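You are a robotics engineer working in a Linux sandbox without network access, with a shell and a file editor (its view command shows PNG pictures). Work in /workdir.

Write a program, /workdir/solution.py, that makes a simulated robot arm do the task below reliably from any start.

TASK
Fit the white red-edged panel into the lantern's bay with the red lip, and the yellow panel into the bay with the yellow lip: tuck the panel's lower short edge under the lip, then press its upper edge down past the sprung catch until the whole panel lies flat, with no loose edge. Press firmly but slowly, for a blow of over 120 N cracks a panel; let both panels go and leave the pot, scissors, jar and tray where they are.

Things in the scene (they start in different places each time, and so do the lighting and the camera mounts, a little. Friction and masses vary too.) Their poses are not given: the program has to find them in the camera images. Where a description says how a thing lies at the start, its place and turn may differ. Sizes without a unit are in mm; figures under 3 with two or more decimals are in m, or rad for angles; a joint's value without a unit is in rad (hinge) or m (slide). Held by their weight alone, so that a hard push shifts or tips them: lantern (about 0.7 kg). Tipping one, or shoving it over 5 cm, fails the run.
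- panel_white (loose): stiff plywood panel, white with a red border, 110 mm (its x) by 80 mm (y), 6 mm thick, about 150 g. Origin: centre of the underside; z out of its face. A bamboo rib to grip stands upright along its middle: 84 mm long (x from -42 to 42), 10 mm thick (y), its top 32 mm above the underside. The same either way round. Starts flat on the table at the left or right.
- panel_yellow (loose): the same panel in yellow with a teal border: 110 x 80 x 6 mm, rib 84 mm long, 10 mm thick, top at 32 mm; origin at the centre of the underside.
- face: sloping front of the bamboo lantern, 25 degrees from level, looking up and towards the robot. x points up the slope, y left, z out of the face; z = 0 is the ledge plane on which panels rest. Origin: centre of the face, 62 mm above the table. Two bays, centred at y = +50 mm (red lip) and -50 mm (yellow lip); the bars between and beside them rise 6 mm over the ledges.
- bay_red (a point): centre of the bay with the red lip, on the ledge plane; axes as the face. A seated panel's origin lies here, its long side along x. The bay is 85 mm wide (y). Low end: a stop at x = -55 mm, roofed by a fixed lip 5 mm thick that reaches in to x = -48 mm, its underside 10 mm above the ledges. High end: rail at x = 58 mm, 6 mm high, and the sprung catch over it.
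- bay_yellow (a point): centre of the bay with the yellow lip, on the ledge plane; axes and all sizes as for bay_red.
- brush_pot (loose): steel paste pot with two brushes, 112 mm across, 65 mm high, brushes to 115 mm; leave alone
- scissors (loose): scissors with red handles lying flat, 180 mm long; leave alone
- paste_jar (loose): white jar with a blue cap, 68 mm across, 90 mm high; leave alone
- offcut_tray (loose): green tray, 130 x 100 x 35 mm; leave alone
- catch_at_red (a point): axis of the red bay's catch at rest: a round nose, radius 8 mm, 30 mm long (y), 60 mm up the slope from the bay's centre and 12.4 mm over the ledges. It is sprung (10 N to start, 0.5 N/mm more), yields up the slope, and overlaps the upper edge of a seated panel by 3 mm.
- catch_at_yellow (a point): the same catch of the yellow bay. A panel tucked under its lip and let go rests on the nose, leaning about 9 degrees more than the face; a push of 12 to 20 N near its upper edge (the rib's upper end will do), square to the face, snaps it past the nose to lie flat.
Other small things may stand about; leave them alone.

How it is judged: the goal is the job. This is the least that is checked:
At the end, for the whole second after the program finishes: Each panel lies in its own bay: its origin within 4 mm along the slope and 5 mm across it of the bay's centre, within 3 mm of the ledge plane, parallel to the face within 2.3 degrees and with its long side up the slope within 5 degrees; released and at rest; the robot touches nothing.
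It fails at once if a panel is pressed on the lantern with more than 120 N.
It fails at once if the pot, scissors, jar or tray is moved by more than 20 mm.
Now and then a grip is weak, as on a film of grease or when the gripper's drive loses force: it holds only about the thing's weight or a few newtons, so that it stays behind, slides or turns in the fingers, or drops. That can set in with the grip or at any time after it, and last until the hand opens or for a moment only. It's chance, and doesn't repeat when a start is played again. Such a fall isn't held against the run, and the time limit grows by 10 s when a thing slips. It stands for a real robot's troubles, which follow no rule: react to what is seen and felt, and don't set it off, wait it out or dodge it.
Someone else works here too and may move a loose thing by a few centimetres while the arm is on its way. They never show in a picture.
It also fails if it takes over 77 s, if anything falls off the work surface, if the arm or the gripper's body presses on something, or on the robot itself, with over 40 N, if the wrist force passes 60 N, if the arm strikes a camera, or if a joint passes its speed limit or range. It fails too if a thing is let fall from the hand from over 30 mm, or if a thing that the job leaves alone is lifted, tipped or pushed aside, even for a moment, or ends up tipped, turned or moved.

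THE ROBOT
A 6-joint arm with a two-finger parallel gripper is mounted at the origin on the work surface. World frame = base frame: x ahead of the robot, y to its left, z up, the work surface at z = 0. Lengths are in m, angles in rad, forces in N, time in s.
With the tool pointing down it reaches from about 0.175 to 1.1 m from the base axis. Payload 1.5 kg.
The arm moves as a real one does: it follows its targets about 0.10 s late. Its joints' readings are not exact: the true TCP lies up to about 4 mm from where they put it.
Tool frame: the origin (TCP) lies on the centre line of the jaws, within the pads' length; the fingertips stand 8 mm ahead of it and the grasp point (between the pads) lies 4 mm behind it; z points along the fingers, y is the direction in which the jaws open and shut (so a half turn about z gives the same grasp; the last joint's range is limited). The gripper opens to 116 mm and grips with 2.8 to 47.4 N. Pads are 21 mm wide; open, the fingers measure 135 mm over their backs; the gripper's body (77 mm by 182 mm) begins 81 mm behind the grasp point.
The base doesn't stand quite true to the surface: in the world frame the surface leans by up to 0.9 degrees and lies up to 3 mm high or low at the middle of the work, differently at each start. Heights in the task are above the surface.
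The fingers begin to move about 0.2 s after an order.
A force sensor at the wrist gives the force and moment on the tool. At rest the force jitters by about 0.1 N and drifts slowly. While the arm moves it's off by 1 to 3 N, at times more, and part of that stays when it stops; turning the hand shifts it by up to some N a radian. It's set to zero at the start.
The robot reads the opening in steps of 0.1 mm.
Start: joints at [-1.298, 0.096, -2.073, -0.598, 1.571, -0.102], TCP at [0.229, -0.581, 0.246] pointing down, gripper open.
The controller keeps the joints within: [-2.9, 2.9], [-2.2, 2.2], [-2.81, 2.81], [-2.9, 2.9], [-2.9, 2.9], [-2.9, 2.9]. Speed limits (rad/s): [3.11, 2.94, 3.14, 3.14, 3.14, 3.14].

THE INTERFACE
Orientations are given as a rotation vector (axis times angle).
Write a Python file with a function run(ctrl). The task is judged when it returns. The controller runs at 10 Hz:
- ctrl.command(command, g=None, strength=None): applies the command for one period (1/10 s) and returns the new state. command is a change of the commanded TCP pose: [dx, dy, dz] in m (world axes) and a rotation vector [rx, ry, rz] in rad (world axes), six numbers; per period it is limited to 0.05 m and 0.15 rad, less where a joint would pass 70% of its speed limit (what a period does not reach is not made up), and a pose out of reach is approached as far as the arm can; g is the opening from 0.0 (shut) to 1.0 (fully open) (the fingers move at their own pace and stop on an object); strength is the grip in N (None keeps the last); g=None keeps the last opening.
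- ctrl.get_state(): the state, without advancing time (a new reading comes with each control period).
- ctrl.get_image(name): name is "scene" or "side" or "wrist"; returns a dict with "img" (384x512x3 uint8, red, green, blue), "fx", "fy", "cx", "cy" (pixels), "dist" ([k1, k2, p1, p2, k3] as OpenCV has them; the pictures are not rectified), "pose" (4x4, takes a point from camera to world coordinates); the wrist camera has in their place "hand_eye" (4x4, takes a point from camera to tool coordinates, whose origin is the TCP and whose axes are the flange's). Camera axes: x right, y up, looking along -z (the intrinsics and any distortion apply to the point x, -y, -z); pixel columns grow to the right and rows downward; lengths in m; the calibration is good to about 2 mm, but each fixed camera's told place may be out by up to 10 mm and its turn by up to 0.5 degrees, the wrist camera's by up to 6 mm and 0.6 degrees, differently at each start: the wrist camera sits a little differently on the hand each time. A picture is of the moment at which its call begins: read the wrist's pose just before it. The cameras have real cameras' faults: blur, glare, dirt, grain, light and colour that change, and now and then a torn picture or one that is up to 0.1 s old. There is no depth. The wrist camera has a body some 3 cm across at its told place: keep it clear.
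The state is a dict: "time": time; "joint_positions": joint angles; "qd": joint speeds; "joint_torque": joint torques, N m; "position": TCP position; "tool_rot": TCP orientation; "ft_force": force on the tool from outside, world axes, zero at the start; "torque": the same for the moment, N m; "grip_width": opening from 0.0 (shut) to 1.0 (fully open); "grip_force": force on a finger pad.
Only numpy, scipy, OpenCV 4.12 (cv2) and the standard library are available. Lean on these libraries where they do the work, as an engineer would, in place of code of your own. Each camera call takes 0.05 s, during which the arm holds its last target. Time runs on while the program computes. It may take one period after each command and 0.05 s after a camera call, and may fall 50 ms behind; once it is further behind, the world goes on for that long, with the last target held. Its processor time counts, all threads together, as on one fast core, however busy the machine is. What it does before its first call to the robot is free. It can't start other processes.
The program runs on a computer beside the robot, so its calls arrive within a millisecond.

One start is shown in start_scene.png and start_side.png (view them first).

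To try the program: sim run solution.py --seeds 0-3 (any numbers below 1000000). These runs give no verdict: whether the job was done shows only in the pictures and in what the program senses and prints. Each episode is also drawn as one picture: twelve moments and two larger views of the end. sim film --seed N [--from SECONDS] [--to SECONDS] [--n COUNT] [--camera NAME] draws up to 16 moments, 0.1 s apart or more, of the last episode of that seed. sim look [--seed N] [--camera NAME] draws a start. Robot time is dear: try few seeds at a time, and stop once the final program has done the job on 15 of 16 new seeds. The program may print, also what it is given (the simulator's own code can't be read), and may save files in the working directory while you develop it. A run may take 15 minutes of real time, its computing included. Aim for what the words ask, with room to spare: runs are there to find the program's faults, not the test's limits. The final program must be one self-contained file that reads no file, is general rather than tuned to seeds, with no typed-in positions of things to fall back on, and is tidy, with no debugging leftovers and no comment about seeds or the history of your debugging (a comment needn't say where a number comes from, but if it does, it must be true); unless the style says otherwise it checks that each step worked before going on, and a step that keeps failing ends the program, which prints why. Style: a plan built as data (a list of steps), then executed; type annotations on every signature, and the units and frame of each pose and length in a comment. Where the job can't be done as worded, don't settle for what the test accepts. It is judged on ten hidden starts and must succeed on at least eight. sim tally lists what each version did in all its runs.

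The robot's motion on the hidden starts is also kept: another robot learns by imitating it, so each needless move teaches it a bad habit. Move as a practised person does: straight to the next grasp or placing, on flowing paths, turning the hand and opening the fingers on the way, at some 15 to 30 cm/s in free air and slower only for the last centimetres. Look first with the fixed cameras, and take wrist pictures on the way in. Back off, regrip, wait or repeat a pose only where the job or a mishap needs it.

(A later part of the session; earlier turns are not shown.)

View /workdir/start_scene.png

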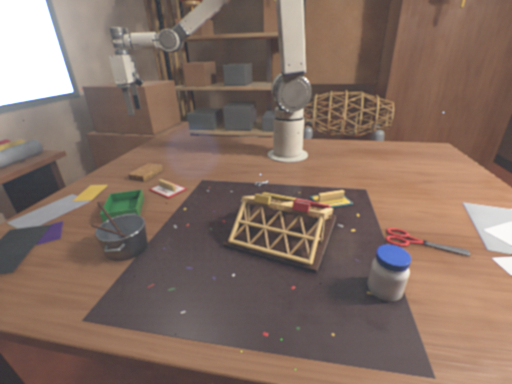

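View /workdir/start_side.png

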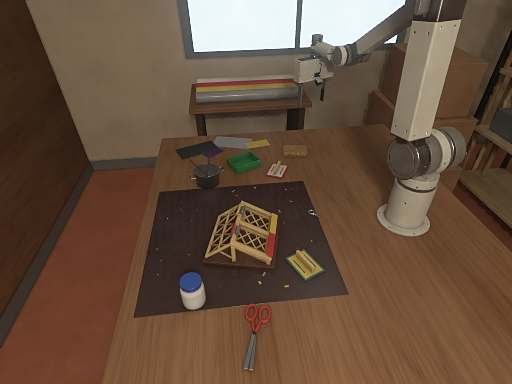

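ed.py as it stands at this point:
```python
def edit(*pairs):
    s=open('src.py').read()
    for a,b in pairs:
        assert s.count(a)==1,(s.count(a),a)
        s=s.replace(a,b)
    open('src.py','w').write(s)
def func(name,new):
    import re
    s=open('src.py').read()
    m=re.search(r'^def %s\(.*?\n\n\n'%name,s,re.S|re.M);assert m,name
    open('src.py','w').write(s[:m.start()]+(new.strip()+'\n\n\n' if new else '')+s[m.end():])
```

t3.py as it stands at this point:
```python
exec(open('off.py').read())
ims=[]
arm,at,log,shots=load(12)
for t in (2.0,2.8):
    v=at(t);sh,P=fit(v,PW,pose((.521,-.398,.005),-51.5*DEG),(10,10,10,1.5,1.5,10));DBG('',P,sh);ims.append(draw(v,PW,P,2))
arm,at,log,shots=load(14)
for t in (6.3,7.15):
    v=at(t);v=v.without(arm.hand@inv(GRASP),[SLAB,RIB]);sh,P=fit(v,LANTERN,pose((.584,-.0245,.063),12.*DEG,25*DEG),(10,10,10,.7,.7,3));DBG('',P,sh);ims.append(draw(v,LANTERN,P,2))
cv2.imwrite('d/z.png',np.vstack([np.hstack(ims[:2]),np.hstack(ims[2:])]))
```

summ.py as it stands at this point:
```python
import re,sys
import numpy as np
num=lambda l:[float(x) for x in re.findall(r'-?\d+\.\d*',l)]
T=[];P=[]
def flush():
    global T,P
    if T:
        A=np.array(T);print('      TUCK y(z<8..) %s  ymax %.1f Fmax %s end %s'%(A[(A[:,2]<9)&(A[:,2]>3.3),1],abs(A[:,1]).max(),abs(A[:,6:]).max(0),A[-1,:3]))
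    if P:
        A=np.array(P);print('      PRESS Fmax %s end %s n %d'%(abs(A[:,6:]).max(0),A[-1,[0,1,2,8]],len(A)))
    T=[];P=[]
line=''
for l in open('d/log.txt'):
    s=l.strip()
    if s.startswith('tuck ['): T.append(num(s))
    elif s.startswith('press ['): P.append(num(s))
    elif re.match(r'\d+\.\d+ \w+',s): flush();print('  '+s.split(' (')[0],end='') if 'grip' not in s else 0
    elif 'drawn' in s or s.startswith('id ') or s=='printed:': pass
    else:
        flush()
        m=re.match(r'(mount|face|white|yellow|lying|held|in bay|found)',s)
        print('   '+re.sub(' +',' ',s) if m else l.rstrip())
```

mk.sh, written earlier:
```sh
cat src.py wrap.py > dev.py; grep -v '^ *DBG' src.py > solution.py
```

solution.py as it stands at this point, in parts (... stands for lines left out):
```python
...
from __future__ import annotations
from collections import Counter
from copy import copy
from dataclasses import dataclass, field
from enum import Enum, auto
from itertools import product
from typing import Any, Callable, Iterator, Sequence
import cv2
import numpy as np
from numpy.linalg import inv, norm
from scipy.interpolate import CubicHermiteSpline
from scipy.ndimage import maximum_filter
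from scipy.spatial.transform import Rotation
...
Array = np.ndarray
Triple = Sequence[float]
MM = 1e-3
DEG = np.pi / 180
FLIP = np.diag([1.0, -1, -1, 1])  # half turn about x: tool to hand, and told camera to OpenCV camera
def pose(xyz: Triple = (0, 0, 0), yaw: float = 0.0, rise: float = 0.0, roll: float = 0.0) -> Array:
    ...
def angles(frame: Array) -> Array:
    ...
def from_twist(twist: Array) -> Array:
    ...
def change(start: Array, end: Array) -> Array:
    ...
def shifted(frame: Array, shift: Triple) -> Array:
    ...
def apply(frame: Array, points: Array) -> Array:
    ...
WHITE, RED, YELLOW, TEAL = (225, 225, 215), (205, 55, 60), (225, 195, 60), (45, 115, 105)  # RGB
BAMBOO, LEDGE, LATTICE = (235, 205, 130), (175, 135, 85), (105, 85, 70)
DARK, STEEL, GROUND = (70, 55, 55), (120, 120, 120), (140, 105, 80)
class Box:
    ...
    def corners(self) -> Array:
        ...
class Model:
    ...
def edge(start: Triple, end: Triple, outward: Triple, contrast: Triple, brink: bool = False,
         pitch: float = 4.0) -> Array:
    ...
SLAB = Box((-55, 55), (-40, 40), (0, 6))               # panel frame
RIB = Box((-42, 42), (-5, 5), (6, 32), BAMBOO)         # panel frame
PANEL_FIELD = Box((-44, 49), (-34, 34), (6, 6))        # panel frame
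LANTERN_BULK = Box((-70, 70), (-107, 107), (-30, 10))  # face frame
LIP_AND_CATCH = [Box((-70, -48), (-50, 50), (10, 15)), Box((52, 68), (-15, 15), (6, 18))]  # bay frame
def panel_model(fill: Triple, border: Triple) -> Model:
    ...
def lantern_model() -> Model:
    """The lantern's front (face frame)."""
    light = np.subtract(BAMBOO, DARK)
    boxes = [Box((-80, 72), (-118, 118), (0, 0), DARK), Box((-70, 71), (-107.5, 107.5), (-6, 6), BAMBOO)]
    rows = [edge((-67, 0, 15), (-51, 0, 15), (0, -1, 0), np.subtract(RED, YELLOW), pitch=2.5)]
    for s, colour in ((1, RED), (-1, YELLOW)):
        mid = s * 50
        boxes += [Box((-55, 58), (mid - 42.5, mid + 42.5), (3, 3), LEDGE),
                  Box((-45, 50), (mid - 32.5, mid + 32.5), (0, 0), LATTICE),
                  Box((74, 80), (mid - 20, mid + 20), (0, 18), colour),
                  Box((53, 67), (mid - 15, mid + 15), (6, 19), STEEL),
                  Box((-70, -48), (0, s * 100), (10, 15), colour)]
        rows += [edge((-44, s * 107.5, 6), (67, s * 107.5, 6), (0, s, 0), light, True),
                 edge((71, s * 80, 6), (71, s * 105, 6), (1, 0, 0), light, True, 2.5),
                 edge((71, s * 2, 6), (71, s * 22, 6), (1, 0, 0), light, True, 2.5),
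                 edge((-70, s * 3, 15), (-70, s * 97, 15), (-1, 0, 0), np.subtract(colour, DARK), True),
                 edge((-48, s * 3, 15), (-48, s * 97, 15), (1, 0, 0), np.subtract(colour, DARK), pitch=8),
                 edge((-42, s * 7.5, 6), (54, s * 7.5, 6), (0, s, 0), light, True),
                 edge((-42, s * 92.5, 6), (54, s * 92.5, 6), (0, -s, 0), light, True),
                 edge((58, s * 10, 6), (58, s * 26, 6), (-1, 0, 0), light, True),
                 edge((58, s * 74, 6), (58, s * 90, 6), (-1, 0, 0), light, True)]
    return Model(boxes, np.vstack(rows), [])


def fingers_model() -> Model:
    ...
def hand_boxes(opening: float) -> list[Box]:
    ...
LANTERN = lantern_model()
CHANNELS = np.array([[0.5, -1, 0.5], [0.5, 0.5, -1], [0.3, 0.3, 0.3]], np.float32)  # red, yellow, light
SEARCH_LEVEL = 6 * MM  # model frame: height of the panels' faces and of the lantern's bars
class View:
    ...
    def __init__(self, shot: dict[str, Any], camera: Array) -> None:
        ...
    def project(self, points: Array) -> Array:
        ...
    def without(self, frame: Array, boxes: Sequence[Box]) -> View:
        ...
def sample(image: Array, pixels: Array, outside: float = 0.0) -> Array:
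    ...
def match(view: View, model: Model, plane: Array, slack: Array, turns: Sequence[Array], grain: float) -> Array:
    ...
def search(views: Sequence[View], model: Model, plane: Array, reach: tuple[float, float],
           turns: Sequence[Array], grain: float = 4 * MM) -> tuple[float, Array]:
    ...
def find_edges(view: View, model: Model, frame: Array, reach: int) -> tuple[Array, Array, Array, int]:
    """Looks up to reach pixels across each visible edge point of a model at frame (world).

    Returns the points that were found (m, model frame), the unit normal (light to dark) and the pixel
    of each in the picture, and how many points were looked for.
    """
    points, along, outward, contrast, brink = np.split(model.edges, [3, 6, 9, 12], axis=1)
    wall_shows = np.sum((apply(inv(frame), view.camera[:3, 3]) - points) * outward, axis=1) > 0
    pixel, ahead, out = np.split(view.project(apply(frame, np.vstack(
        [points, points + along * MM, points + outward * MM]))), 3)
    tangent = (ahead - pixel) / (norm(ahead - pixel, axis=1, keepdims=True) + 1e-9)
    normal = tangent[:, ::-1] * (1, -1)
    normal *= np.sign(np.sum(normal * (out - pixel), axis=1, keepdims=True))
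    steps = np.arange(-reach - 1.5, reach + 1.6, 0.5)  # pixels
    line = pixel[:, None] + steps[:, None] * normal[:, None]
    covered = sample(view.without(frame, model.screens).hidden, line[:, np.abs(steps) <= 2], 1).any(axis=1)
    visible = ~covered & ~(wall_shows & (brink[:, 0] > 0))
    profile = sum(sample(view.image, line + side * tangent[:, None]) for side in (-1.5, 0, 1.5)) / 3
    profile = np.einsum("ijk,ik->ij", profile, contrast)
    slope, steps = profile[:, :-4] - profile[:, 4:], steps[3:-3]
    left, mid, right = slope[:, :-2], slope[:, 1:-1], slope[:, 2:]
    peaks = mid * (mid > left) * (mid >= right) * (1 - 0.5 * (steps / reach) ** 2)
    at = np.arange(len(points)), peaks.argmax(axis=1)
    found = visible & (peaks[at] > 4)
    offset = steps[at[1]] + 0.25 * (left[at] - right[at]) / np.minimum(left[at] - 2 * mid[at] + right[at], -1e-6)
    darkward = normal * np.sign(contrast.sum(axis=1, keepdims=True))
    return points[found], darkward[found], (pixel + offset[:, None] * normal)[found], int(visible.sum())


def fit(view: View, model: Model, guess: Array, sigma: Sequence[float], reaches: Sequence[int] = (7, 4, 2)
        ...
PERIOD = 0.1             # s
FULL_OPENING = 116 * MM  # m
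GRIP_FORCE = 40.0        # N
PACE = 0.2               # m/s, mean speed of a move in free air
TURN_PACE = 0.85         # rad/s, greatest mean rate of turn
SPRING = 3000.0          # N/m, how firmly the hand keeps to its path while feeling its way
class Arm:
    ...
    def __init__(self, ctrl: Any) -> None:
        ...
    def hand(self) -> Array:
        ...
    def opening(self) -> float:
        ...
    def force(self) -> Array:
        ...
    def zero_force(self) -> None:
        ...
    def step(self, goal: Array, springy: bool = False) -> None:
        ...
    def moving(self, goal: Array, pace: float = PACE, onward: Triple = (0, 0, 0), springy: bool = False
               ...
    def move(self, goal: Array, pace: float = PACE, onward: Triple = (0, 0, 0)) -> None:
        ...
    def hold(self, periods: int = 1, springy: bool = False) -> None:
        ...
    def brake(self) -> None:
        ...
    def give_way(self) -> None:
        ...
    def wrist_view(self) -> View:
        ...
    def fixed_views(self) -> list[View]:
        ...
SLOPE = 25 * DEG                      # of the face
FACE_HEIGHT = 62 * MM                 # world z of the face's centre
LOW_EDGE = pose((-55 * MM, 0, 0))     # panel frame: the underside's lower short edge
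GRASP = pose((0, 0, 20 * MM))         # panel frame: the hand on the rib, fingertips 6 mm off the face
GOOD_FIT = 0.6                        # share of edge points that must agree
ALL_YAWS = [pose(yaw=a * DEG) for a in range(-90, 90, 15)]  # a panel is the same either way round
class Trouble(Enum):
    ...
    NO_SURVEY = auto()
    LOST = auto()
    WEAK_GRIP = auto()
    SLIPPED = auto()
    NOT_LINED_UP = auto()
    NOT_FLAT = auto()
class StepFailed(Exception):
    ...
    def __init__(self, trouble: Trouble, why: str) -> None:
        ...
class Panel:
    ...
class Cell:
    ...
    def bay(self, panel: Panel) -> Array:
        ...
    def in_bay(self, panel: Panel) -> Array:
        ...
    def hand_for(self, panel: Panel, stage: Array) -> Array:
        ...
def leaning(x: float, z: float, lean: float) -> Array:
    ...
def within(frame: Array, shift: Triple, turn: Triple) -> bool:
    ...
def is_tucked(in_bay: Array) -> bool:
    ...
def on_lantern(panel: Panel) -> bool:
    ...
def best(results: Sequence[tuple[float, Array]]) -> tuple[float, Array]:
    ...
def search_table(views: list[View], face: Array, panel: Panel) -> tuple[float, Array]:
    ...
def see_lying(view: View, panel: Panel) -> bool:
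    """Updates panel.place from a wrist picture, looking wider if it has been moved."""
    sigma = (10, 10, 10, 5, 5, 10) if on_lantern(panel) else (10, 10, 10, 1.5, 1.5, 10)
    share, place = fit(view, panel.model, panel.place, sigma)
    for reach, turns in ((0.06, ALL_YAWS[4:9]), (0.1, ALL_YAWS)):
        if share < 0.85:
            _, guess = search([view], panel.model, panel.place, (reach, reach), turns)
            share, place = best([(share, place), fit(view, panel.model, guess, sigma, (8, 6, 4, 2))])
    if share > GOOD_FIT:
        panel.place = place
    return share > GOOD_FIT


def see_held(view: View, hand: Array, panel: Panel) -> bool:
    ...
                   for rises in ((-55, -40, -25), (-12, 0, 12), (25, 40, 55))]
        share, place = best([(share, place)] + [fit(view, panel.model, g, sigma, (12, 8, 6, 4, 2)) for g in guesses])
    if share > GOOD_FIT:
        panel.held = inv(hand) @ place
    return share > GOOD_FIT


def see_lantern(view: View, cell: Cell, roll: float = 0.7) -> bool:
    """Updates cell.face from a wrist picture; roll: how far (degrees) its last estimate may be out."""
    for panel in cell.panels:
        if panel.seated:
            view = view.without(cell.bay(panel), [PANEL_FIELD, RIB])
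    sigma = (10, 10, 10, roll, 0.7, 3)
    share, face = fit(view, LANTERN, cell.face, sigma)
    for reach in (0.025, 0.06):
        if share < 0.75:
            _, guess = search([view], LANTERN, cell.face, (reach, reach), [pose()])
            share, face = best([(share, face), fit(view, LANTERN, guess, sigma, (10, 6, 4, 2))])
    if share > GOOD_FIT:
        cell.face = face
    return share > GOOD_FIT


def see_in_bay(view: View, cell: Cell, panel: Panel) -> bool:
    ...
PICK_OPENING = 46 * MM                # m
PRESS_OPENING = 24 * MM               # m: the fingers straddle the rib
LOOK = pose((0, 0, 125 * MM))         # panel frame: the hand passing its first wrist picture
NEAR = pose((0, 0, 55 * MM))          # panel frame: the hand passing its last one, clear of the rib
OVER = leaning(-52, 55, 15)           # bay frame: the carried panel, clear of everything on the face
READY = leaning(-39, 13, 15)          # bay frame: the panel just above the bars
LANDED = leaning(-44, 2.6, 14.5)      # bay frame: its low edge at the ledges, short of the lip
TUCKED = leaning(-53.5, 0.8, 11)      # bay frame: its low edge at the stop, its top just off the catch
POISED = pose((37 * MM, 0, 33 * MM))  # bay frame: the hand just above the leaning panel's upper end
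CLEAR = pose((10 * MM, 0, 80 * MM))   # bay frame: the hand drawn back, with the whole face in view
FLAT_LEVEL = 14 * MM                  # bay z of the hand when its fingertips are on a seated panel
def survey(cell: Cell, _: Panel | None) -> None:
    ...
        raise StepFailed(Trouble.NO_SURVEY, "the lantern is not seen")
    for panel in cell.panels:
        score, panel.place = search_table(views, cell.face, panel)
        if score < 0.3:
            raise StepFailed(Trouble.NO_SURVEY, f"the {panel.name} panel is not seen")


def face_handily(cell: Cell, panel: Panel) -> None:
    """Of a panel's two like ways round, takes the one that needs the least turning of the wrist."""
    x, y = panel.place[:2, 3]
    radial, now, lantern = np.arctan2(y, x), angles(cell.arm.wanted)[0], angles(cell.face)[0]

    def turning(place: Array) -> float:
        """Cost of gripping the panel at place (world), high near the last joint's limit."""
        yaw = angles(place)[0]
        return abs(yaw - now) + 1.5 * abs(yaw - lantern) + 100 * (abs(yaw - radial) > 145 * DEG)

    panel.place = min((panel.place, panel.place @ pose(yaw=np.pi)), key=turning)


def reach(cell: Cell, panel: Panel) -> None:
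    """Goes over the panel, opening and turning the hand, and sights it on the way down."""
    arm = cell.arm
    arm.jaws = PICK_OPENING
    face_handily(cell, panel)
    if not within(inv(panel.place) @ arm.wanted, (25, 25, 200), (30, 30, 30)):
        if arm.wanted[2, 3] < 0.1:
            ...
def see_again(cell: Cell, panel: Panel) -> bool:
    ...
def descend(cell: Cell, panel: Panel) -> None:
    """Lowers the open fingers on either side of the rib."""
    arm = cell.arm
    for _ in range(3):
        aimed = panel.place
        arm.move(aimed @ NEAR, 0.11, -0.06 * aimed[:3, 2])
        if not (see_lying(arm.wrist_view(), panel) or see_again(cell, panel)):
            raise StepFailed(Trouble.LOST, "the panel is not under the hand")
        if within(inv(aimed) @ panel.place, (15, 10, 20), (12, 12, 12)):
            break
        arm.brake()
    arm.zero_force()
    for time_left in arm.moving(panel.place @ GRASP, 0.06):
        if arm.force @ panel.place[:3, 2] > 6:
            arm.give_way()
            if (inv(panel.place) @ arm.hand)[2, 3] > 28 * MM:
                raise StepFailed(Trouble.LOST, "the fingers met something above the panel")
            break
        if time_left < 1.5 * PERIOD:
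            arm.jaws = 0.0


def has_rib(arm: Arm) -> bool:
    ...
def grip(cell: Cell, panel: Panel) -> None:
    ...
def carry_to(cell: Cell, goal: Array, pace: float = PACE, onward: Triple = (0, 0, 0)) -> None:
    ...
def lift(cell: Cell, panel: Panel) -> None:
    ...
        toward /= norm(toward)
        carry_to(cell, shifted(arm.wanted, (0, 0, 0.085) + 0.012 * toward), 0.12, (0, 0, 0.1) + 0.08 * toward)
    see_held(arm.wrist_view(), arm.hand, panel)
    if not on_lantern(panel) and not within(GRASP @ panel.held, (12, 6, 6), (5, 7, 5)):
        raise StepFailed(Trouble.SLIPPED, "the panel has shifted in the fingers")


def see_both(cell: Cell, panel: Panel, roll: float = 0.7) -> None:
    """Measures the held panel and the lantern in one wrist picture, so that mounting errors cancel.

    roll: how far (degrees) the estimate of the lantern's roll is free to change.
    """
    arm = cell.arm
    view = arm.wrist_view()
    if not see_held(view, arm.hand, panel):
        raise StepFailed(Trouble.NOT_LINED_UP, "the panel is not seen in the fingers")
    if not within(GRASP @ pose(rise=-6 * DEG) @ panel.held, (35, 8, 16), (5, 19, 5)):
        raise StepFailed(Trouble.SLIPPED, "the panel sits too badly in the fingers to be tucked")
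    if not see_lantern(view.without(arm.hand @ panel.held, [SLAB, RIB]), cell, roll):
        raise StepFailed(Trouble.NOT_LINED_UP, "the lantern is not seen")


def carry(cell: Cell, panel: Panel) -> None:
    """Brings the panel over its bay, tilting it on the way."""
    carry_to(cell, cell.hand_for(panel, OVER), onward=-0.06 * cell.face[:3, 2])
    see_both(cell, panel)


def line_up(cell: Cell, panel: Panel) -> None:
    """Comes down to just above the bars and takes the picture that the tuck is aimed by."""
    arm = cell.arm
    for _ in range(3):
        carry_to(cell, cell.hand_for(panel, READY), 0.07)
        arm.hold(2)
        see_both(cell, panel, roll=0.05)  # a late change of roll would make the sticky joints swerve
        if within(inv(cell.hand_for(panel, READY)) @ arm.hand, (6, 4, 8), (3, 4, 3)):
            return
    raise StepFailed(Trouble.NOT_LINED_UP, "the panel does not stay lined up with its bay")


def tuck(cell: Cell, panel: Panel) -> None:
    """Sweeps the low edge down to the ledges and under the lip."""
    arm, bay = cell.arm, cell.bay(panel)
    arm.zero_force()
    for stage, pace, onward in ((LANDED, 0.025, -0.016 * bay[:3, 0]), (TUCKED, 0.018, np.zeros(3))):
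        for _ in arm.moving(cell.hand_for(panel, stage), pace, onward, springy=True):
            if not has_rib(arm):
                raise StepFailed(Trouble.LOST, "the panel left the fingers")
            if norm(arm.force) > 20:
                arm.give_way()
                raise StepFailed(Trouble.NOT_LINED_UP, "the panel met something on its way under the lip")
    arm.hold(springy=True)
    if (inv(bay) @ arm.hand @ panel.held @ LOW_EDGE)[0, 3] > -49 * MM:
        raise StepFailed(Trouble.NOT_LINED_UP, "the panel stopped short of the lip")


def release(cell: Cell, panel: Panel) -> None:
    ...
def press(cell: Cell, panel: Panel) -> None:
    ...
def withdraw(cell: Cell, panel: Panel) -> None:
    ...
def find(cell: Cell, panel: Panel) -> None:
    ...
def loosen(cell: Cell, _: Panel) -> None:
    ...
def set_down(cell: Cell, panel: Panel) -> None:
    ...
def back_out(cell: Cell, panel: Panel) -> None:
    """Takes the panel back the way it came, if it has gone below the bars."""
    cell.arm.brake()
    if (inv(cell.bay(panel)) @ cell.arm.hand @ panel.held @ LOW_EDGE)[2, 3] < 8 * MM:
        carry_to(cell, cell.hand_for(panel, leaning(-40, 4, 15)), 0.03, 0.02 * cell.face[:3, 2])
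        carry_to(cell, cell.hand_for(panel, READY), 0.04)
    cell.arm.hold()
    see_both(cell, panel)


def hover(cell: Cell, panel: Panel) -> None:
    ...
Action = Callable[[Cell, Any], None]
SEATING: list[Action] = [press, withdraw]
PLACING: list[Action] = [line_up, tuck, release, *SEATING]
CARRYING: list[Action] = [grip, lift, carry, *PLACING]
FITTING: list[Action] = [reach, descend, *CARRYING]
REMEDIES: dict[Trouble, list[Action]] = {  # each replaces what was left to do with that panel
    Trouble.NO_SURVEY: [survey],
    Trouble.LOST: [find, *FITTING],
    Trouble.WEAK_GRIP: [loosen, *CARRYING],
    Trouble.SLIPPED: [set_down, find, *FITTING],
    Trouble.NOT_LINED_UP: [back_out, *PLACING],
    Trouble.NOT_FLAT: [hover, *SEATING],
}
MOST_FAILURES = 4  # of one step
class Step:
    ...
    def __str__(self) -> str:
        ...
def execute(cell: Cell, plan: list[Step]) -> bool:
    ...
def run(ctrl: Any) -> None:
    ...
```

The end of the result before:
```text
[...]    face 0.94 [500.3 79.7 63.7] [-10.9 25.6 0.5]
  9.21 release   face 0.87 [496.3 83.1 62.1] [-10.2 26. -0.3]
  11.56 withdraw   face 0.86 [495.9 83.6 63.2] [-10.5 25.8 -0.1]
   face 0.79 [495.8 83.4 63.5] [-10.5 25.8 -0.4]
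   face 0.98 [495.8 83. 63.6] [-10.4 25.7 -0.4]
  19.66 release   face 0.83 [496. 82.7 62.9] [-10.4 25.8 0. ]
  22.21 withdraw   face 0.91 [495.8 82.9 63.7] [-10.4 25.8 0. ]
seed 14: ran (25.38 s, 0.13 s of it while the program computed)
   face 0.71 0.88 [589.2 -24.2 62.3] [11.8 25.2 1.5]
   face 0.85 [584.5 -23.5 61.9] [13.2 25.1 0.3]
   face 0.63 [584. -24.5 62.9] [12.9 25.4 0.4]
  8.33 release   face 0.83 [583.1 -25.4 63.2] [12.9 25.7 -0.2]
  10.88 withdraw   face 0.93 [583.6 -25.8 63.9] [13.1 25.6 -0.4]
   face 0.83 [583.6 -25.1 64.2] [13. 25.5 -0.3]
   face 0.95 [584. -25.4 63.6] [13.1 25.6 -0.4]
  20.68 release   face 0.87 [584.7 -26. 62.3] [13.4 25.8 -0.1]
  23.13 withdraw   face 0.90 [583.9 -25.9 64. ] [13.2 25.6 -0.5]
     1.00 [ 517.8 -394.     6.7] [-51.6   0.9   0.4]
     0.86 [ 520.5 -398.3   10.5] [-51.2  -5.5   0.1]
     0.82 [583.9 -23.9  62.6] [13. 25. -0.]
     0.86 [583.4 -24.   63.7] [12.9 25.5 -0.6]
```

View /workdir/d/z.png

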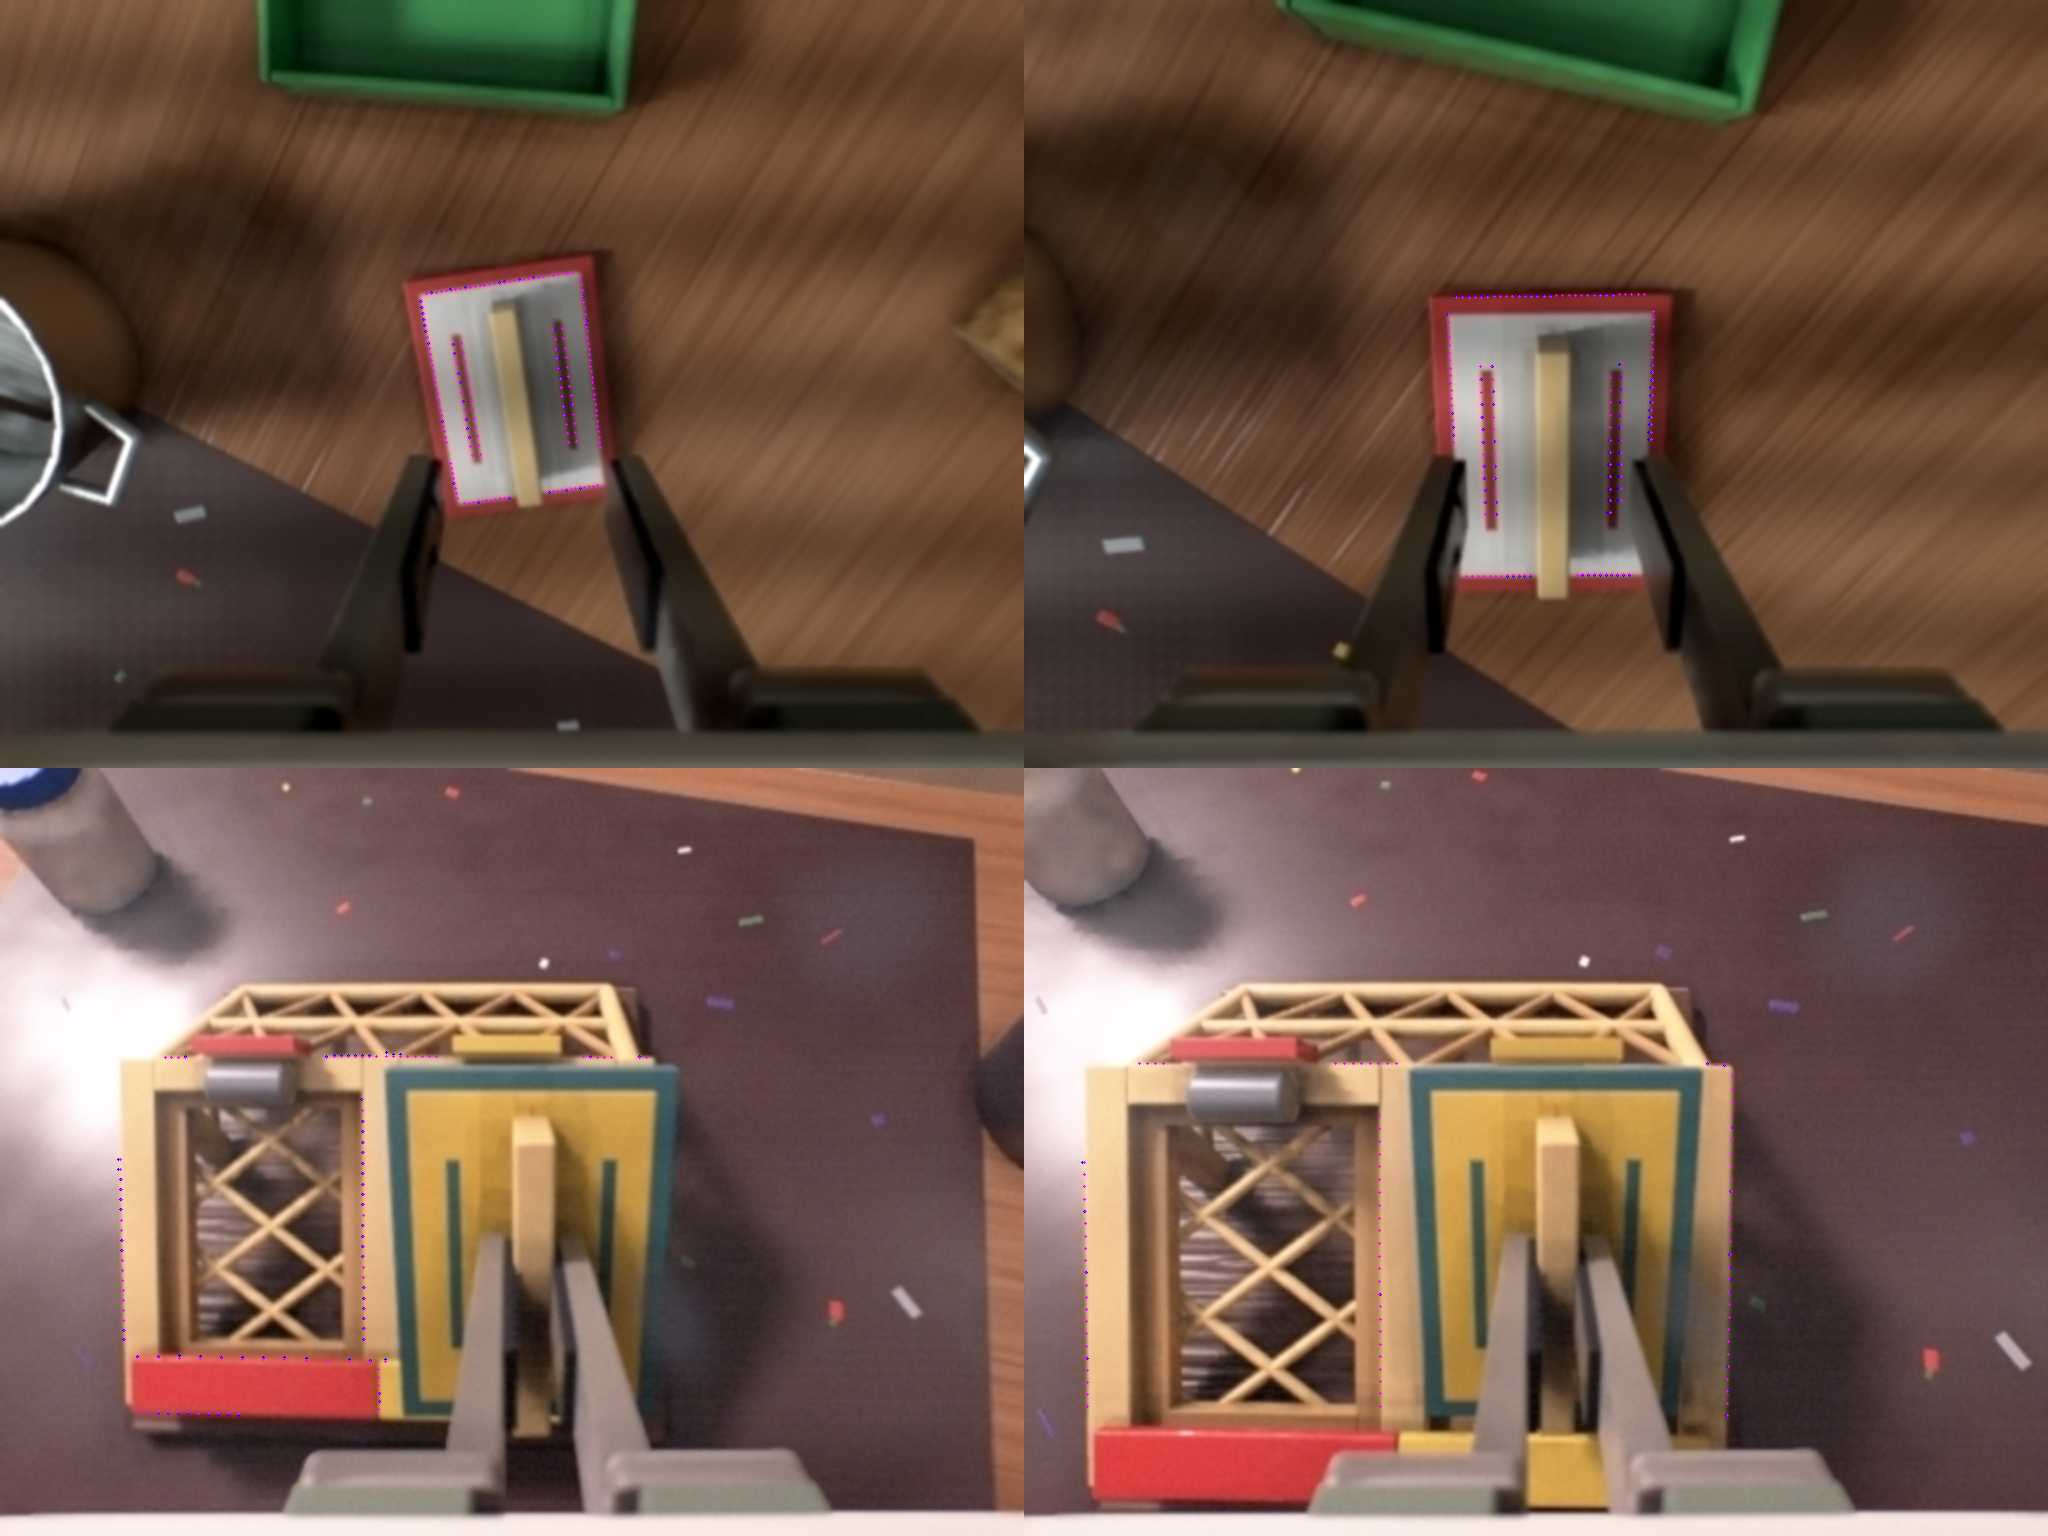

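```bash
cd /workdir; export OMP_NUM_THREADS=1 OPENBLAS_NUM_THREADS=1; python - <<'E'
from ed import *
edit(('found = visible & (peaks[at] > 4)','found = visible & (peaks[at] > max(3, 0.15 * np.percentile(peaks[at], 75)))'),
('''    light = np.subtract(BAMBOO, DARK)
''','''    light = np.subtract(BAMBOO, DARK)
    warm = (1, 0.6, -1)  # tells bamboo from the mat even where that glares
'''),
('(67, s * 107.5, 6), (0, s, 0), light','(67, s * 107.5, 6), (0, s, 0), warm'),
('(71, s * 105, 6), (1, 0, 0), light','(71, s * 105, 6), (1, 0, 0), warm'),
('(71, s * 22, 6), (1, 0, 0), light','(71, s * 22, 6), (1, 0, 0), warm'),
('cell: Cell, roll: float = 0.7) -> bool:\n    """Updates cell.face from a wrist picture; roll: how far (degrees) its last estimate may be out."""','cell: Cell) -> bool:\n    """Updates cell.face from a wrist picture, looking wider if it is not where it was thought to be."""'),
('(10, 10, 10, roll, 0.7, 3)','(10, 10, 10, 0.7, 0.7, 3)'),
('''panel: Panel, roll: float = 0.7) -> None:
    """Measures the held panel and the lantern in one wrist picture, so that mounting errors cancel.

    roll: how far (degrees) the estimate of the lantern's roll is free to change.
    """''','''panel: Panel) -> None:
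    """Measures the held panel and the lantern in one wrist picture, so that mounting errors cancel."""'''),
('cell, roll):','cell):'),
('see_both(cell, panel, roll=0.05)  # a late change of roll would make the sticky joints swerve','see_both(cell, panel)'),
('(6, 4, 8), (3, 4, 3)','(6, 4, 8), (3, 4, 1.5)'),
('''    arm.zero_force()
    for stage''','''    # The last bit of roll is harmless, and taking it out now would make the sticky joints swerve.
    askew = pose(roll=angles(inv(bay) @ arm.wanted @ panel.held)[2])  # panel frame
    arm.zero_force()
    for stage'''),
('cell.hand_for(panel, stage), pace','cell.hand_for(panel, stage @ askew), pace'),
('''else (10, 10, 10, 1.5, 1.5, 10)
    share, place = fit(view, panel.model, panel.place, sigma)
    for reach, turns in ((0.06, ALL_YAWS[4:9]), (0.1, ALL_YAWS)):
        if share < 0.85:''','''else (10, 10, 10, 0.5, 0.5, 10)
    share, place = fit(view, panel.model, panel.place, sigma, (10, 6, 4, 2))
    for enough, reach, turns in ((0.92, 0.06, ALL_YAWS[4:9]), (GOOD_FIT, 0.1, ALL_YAWS)):
        if share < enough:'''))
E
cat >> wrap.py <<'E'
FAULT = None
_cur = [None, 0, False]
_d3 = DBG3
def DBG3(step, cell):
    _d3(step, cell); _cur[0] = step.action.__name__; _cur[1] = 0
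_cmd = _Rec.command
def _faulty(s, d, g=None, strength=None):
    _cur[1] += 1
    if FAULT and not _cur[2] and _cur[0] == FAULT[0] and _cur[1] >= FAULT[1]:
        _cur[2] = True; s.left = FAULT[2]; print('FAULT', FAULT)
    if getattr(s, 'left', 0) > 0:
        s.left -= 1
        if FAULT[3] == 'open': g = 11.5 / 116
        if FAULT[3] == 'weak': strength = 2.8
    return _cmd(s, d, g, strength)
_Rec.command = _faulty
E
sh mk.sh; python t3.py
cat > fault.sh <<'E'
sed "s/^FAULT = None/FAULT = $2/" dev.py > dev_$1.py; sim run dev_$1.py --seeds $1 > d/f_$1.txt
grep -E "^seed|^ *id " d/f_$1.txt | awk '/^seed/{s=$2;sub(":","",s)} /^ *id /{print "mv d/r_"$NF".pkl d/run_"s".pkl"}' | sh; rm dev_$1.py
E
sh fault.sh 15 "('lift',1,4,'open')"; sh fault.sh 16 "('carry',5,5,'open')"; sh fault.sh 17 "('line_up',2,5,'open')"; sh fault.sh 18 "('tuck',1,5,'open')"; cat d/f_1[5-8].txt > d/log.txt; python summ.py
```

```text
     1.00 [ 517.8 -394.     6.7] [-51.6   0.9   0.4]
     0.85 [ 520.5 -398.3   10.4] [-51.2  -5.4   0.2]
     0.88 [583.9 -23.9  62.8] [13.  24.9 -0.2]
     0.94 [583.4 -24.   63.8] [12.9 25.4 -0.6]
seed 15: ran (27.95 s, 0.1 s of it while the program computed)
  peaks (forces smoothed over 0.04 s; joint_speed as a share of its limit): {'wrist_N': 13.5, 'joint_speed': 0.41}
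  0.00 survey   mount 0.98 [-0.3 -5.9 -4.5] [-0.1 0.1 -0.2]
   face 0.81 0.90 [572.6 128.1 60.2] [-15.9 25. 0.3]
   white 0.85 [402. 380. 0.] [30. -0. 0.]
   yellow 0.83 [ 442. -292. 0.] [30. -0. 0.]
  0.10 reach   lying 1.00 [ 447.7 -308.8 -2.9] [31.6 -0.1 0.1]
  2.25 descend   lying 1.00 [ 448.3 -308.7 -4. ] [31.6 0. 0.2]
  4.15 lift    FAULT ('lift', 1, 4, 'open')
    lift (yellow panel) failed: the panel left the fingers
  4.85 find   found 1.00 [ 450.4 -308.6 -3.4] [31.6 0.1 0.4]
  5.45 reach  5.45 descend   lying 1.00 [ 450.6 -308.6 -4. ] [31.7 0.1 0.4]
  7.25 lift   held 1.00 [ 0.9 0. -20. ] [-0.1 -0.1 0. ]
  7.95 carry   held 0.99 [ 0.9 0.1 -20.1] [-0.1 -0.2 0. ]
   face 0.83 [577.8 124.1 63. ] [-16. 24.9 0.6]
  10.00 line_up   held 0.99 [ 0.8 0.1 -20.3] [-0.1 -0.2 0. ]
   face 0.98 [578.3 123.7 62.9] [-15.9 24.8 0.8]
  10.95 tuck      TUCK y(z<8..) [0.7 0.9]  ymax 1.5 Fmax [0.7 0.5 0.8] end [-52.8  -0.9   2.3]
  12.10 release   face 0.81 [578.6 123.5 62.9] [-15.9 24.8 1. ]
   in bay 1.00 [ 0.2 -0.9 8.9] [0. 9.2 0.2]
  12.50 press      PRESS Fmax [ 5.5  1.7 13.7] end [26.1 -2.8 14.7 10.4] n 14
  14.65 withdraw   face 0.92 [578.8 123.8 63.2] [-15.7 24.7 0.9]
   in bay 1.00 [ 0.3 -0.6 -0.1] [-0. 0.2 0.2]
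  15.35 reach   lying 1.00 [406.3 376.5 4.6] [31. 0.1 0.1]
  17.10 descend   lying 1.00 [406.9 376.6 4.2] [31. 0.1 0.2]
  18.90 lift   held 1.00 [ -2.1 0. -21.1] [-0.1 -0.1 0. ]
  19.60 carry   held 1.00 [ -2. 0.1 -21.2] [-0.1 -0.1 0. ]
   face 0.88 [578.8 124.6 62.9] [-15.8 24.6 1.1]
  20.95 line_up   held 1.00 [ -2.1 0.1 -21.3] [-0.1 -0.1 0. ]
   face 0.95 [579.3 124.1 62.7] [-15.7 24.7 1. ]
  21.90 tuck      TUCK y(z<8..) [0.3]  ymax 1.4 Fmax [0.9 0.7 4.4] end [-53.1  -0.6   2.6]
  23.05 release   face 0.82 [579.4 124. 62.5] [-15.7 24.7 1. ]
   in bay 1.00 [ 0.4 -0.8 9.6] [-0. 9.2 0.6]
  23.45 press      PRESS Fmax [ 6.5  2.1 13.3] end [25.7 -0.6 14.9 11. ] n 14
  25.60 withdraw   face 0.89 [579.7 124.6 62.8] [-15.9 24.8 0.9]
   in bay 0.99 [0.6 0.2 0.5] [-0.2 0.2 0.4]
    Both panels lie flat in their bays.
1 run
seed 16: ran (31.57 s, 0.12 s of it while the program computed)
  peaks (forces smoothed over 0.04 s; joint_speed as a share of its limit): {'wrist_N': 12.95, 'joint_speed': 0.45}; upsets: ['panel_white was moved 20 mm at 1.8 s']
  0.00 survey   mount 1.00 [ 3.5 -1.1 -3.8] [0.1 0.1 0.1]
   face 0.74 0.91 [647. 13.8 60.6] [-4.6 24.9 -1.2]
   white 0.63 [ 490. -180. 0.] [-90. -0. 0.]
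   yellow 0.86 [546. 236. 0.] [30. -0. 0.]
  0.10 reach   lying 1.00 [ 502.1 -174.8 6.3] [-95.1 0.1 0. ]
  2.77 descend   lying 1.00 [ 502.3 -174.9 5.8] [-95.1 0.2 -0.1]
  4.57 lift    lift (white panel) failed: the panel left the fingers
  4.97 find   found 1.00 [ 504.3 -175.5 5.9] [-95. 0.6 -0.1]
  5.57 reach  5.57 descend   lying 1.00 [ 504.3 -175.6 6. ] [-95. 0.5 -0.1]
  6.97 lift   held 1.00 [ -0.1 0.1 -21.5] [-0. -0.5 -0. ]
  7.67 carry    FAULT ('carry', 5, 5, 'open')
    carry (white panel) failed: the panel left the fingers
  8.92 find   face 0.78 [641. 29.3 65.6] [-4.8 24.7 -0.5]
   in bay 0.50 [-1. -2.7 4. ] [-0.5 0.8 4. ]
   found 1.00 [504.2 -87. 5.9] [-62. 0.3 -0.1]
  9.52 reach   lying 1.00 [504.1 -87.9 6.4] [-62. 0.4 -0.1]
  10.37 descend   lying 1.00 [504.3 -88.2 5.2] [-61.9 0.2 -0.2]
  12.27 lift   held 1.00 [ -2.2 0.2 -21.2] [ 0. -0.3 0. ]
  12.97 carry   held 1.00 [ -2. 0.1 -21.4] [0.1 0. 0. ]
   face 0.82 [641. 29.2 65.9] [-4.9 24.7 -0.4]
  14.52 line_up   held 1.00 [ -2.1 0.1 -21.4] [ 0.1 -0.1 0. ]
   face 0.93 [641.2 29.2 65.9] [-4.8 25. -0.4]
  15.37 tuck      TUCK y(z<8..) [-1.   0.3]  ymax 2.5 Fmax [1.3 0.4 3.4] end [-53.7   2.4   3. ]
  16.52 release   face 0.78 [641.2 29.2 65.8] [-4.8 25. -0.4]
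   in bay 1.00 [ 0.4 -1.1 9.3] [-0.1 9.2 0.4]
  16.92 press      PRESS Fmax [ 5.7  1.2 13.7] end [25.1 -1.4 14.1  9. ] n 14
  19.07 withdraw   face 0.88 [642.3 29.4 66.1] [-5.1 25. -0.5]
   in bay 1.00 [ 0.4 -1.2 0.2] [-0. -0.2 0.4]
  19.77 reach   lying 1.00 [538.5 245.5 3.4] [31.2 0.1 -0. ]
  20.72 descend   lying 1.00 [538.7 245.9 3.3] [31.1 -0.2 -0.1]
  22.52 lift   held 1.00 [ -2.1 -0. -21.3] [ 0. -0.4 0. ]
  23.22 carry   held 1.00 [ -2.1 0.1 -21.4] [ 0. -0.3 0. ]
   face 0.90 [642.5 28.9 65.4] [-5.2 24.6 -0.7]
  24.57 line_up   held 1.00 [ -2.2 0.1 -21.6] [ 0.1 -0.3 0. ]
   face 0.97 [642.8 28.9 65.6] [-5. 24.9 -0.6]
  25.52 tuck      TUCK y(z<8..) [1.6]  ymax 1.8 Fmax [0.6 0.6 0.6] end [-53.   -1.8   2.4]
  26.67 release   face 0.80 [642.8 28.9 65.4] [-5.1 25. -0.5]
   in bay 1.00 [ 0.1 -1. 9.2] [-0. 8.9 0.2]
  27.07 press      PRESS Fmax [ 5.6  0.6 13.2] end [25.9 -0.3 14.5  9.3] n 14
  29.22 withdraw   face 0.91 [643.4 28.7 65.8] [-4.9 25.1 -0.5]
   in bay 1.00 [ 0.5 -1.1 0.2] [ 0. -0.3 0.4]
    Both panels lie flat in their bays.
1 run
seed 17: ran (9.56 s, 0.16 s of it while the program computed)
  peaks (forces smoothed over 0.04 s; joint_speed as a share of its limit): {'wrist_N': 2.64, 'joint_speed': 0.39}
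  0.00 survey   mount 0.99 [-3.2 -1.1 -4.3] [ 0.3 -0. 0.1]
   face 0.74 0.92 [659.4 -39.9 62.9] [-4.2 25.1 1.4]
   white 0.75 [430. 324. 0.] [15. -0. 0.]
   yellow 0.83 [ 382. -304. 0.] [ 0. -0. 0.]
  0.10 reach   lying 1.00 [ 387.9 -299.2 0.1] [-0.8 0.1 0.2]
  2.01 descend   lying 1.00 [ 388. -299.1 -0.7] [-0.8 0.1 0.1]
  3.91 lift   held 1.00 [ -1.7 0.2 -21.2] [0. 0.2 0. ]
  4.61 carry   held 1.00 [ -1.5 0.2 -20.9] [ 0.1 -0. 0. ]
   face 0.99 [663.5 -31.1 65.7] [-4.6 25.3 0.4]
  6.16 line_up    FAULT ('line_up', 2, 5, 'open')
   held 0.59 [ -2.3 -0.1 -28.4] [ -0. -14.2 -0. ]
    line_up (yellow panel) failed: the panel is not seen in the fingers
  7.11 back_out   held 0.59 [ -2.3 -0. -28.5] [ 0. -13.9 0. ]
    back_out (yellow panel) failed: the panel is not seen in the fingers
  7.36 back_out   held 0.58 [ -2.3 -0. -28.5] [ 0. -13.8 0. ]
    back_out (yellow panel) failed: the panel is not seen in the fingers
  7.61 back_out   held 0.58 [ -2.3 -0. -28.4] [ 0. -13.8 0. ]
    back_out (yellow panel) failed: the panel is not seen in the fingers
  7.86 back_out   held 0.60 [ -3. 0. -29.] [ -0. -14.1 0. ]
    back_out (yellow panel) failed: the panel is not seen in the fingers
    Giving up: back_out (yellow panel) has failed 4 times.
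1 run
seed 18: ran (28.63 s, 0.13 s of it while the program computed)
  peaks (forces smoothed over 0.04 s; joint_speed as a share of its limit): {'wrist_N': 16.59, 'joint_speed': 0.48}; upsets: ['panel_white was moved 35 mm at 16.2 s']
  0.00 survey   mount 0.97 [ 3.8 0.6 -4.6] [0.2 0. 0. ]
   face 0.64 0.72 [507.5 -76. 61.4] [-14.3 25.6 -0.5]
   white 0.71 [418. 344. 0.] [-45. -0. 0.]
   yellow 0.77 [ 334. -380. 0.] [-90. -0. 0.]
  0.10 reach   lying 1.00 [ 328.9 -402.8 0.6] [-94.6 -0.1 0.1]
  1.58 descend   lying 1.00 [ 328.8 -403. 0.3] [-94.6 -0.2 0.1]
  3.48 lift   held 1.00 [ -1.3 0.2 -20.7] [-0. -0.1 0. ]
  4.18 carry   held 1.00 [ -1. 0.3 -20.8] [-0. -0.2 0. ]
   face 0.91 [507.8 -89.5 64.7] [-14.3 25.8 -0.3]
  6.13 line_up   held 0.99 [ -1.1 0.3 -20.9] [-0. -0.2 0. ]
   face 0.93 [507.8 -89.9 64.5] [-14.3 25.7 0. ]
  7.08 tuck    FAULT ('tuck', 1, 5, 'open')
      TUCK y(z<8..) [-0.3  0.1]  ymax 1.1 Fmax [ 7.3  1.3 10. ] end [-48.1   0.1   3.7]
    tuck (yellow panel) failed: the panel stopped short of the lip
  8.23 back_out   held 0.81 [ -2.3 0.2 -25.6] [-0.1 -3.7 0. ]
   face 0.93 [506. -88.4 64.5] [-14.6 25.7 0.2]
  9.23 line_up   held 1.00 [ -9.5 0.2 -25.2] [-0. -3.4 0. ]
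   face 0.89 [506. -88.4 64.5] [-14.7 25.7 0.1]
   held 1.00 [ -9.6 0.3 -25.3] [-0.1 -3.7 0. ]
   face 0.97 [505.8 -88.2 64.3] [-14.7 25.7 0.1]
  10.13 tuck      TUCK y(z<8..) [0.5]  ymax 1.1 Fmax [1.2 0.6 1.1] end [-53.1  -0.5   2.5]
  11.28 release   face 0.89 [505.9 -88.4 64.2] [-14.7 25.8 0.3]
   in bay 1.00 [ 0.3 -0.4 8.8] [-0. 9.3 0.8]
  11.68 press      PRESS Fmax [ 6.6  1.9 15.6] end [26.7 -1.  14.6 15.6] n 15
  13.83 withdraw   face 0.92 [506.5 -88.7 64.8] [-14.6 25.8 0.3]
   in bay 1.00 [ 0.1 -0.5 0.3] [-0. -0.3 0.4]
  14.53 reach   lying 1.00 [448.6 352.7 4.6] [-43.5 0.3 0.2]
  16.98 descend   lying 1.00 [448.8 352.7 4. ] [-43.4 0.2 0.4]
  18.88 lift   held 0.97 [ -0.6 0.2 -19.8] [-0.1 0.2 0. ]
  19.58 carry   held 1.00 [ -0.4 0.3 -19.9] [-0.1 -0. 0. ]
   face 0.89 [506.8 -88.1 64.6] [-14.6 25.7 0.3]
  21.53 line_up   held 1.00 [ -0.5 0.2 -19.9] [-0.1 0. 0. ]
   face 0.93 [506.9 -88.3 64.6] [-14.6 25.8 0.4]
  22.48 tuck      TUCK y(z<8..) [-0.3]  ymax 0.6 Fmax [1.8 0.6 4.9] end [-53.9   0.6   3. ]
  23.63 release   face 0.78 [506.9 -88.3 64.3] [-14.6 25.8 0.6]
   in bay 1.00 [0.3 0.7 9.2] [-0.1 9.3 0.6]
  24.03 press      PRESS Fmax [ 5.3  2.  15.1] end [27.5 -0.1 14.4 15.1] n 15
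  26.28 withdraw   face 0.92 [507.5 -88.1 65.2] [-14.8 25.9 0.4]
   in bay 1.00 [0.3 0.4 0.4] [-0. -0.4 0.6]
    Both panels lie flat in their bays.
1 run
```

```bash
cd /workdir; export OMP_NUM_THREADS=1 OPENBLAS_NUM_THREADS=1; cat > t3.py <<'E'
exec(open('off.py').read())
ims=[]
arm,at,log,shots=load(12)
p=Panel('',PW,0,pose((.522,-.398,0),-45*DEG))
for t in (2.0,2.8): see_lying(at(t),p)
p.place=pose((.521,-.398,.007),-51.6*DEG);see_lying(at(2.8),p)
arm,at,log,shots=load(17)
print([(round(s['time'],1),round(s['grip_force'],1),round(s['grip_width']*116,1),s['ft_force'].round(1)) for s,_,_ in log if 6<s['time']<7.5])
for t in (6.1,7.1):
    v=at(t);sh,P=fit(v,PY,arm.hand@pose((-.002,0,-.028),rise=-14*DEG),(10,2,10,.1,15,.4));DBG('',inv(arm.hand)@P,sh);ims.append(draw(v,PY,P,3)[300:1100,400:1200])
cv2.imwrite('d/z.png',np.hstack(ims))
E
python t3.py
```

View /workdir/d/z.png

```text
    lying 1.00 [ 517.7 -393.9    6.2] [-51.6   0.4   0.1]
    lying 1.00 [ 517.5 -394.2    5.8] [-51.6   0.6   0.2]
    lying 1.00 [ 517.4 -394.1    5.7] [-51.6   0.4   0.1]
[(6.1, 40.0, 9.8, array([ 0. ,  0.8, -1.4])), (6.2, 40.0, 9.8, array([ 0.4, -0. , -2.5])), (6.3, 40.0, 9.8, array([-0.2, -0.2, -1.8])), (6.4, 40.0, 9.8, array([-0.2, -0.8, -1.7])), (6.5, 40.0, 9.8, array([-0.6, -0.8, -2. ])), (6.6, 0.0, 11.3, array([ 0.3,  0.1, -0.1])), (6.7, 0.0, 11.5, array([-0.3, -0.7, -0. ])), (6.8, 0.0, 11.5, array([-0.4, -0.3, -0.1])), (6.9, 0.0, 11.5, array([ 0.5, -0.2, -0.5])), (7.0, 0.0, 11.5, array([ 0.2, -0.3, -0.7])), (7.1, 0.0, 3.7, array([ 0.1, -0.3, -0.4])), (7.3, 0.0, 0.5, array([ 0. , -0.5, -0.3])), (7.4, 0.0, 0.5, array([ 0.1, -0.4, -0.5]))]
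     1.00 [ -1.5   0.2 -21. ] [ 0.1 -0.1  0. ]
     0.59 [ -2.3  -0.1 -28.5] [ -0.1 -14.4  -0. ]
```

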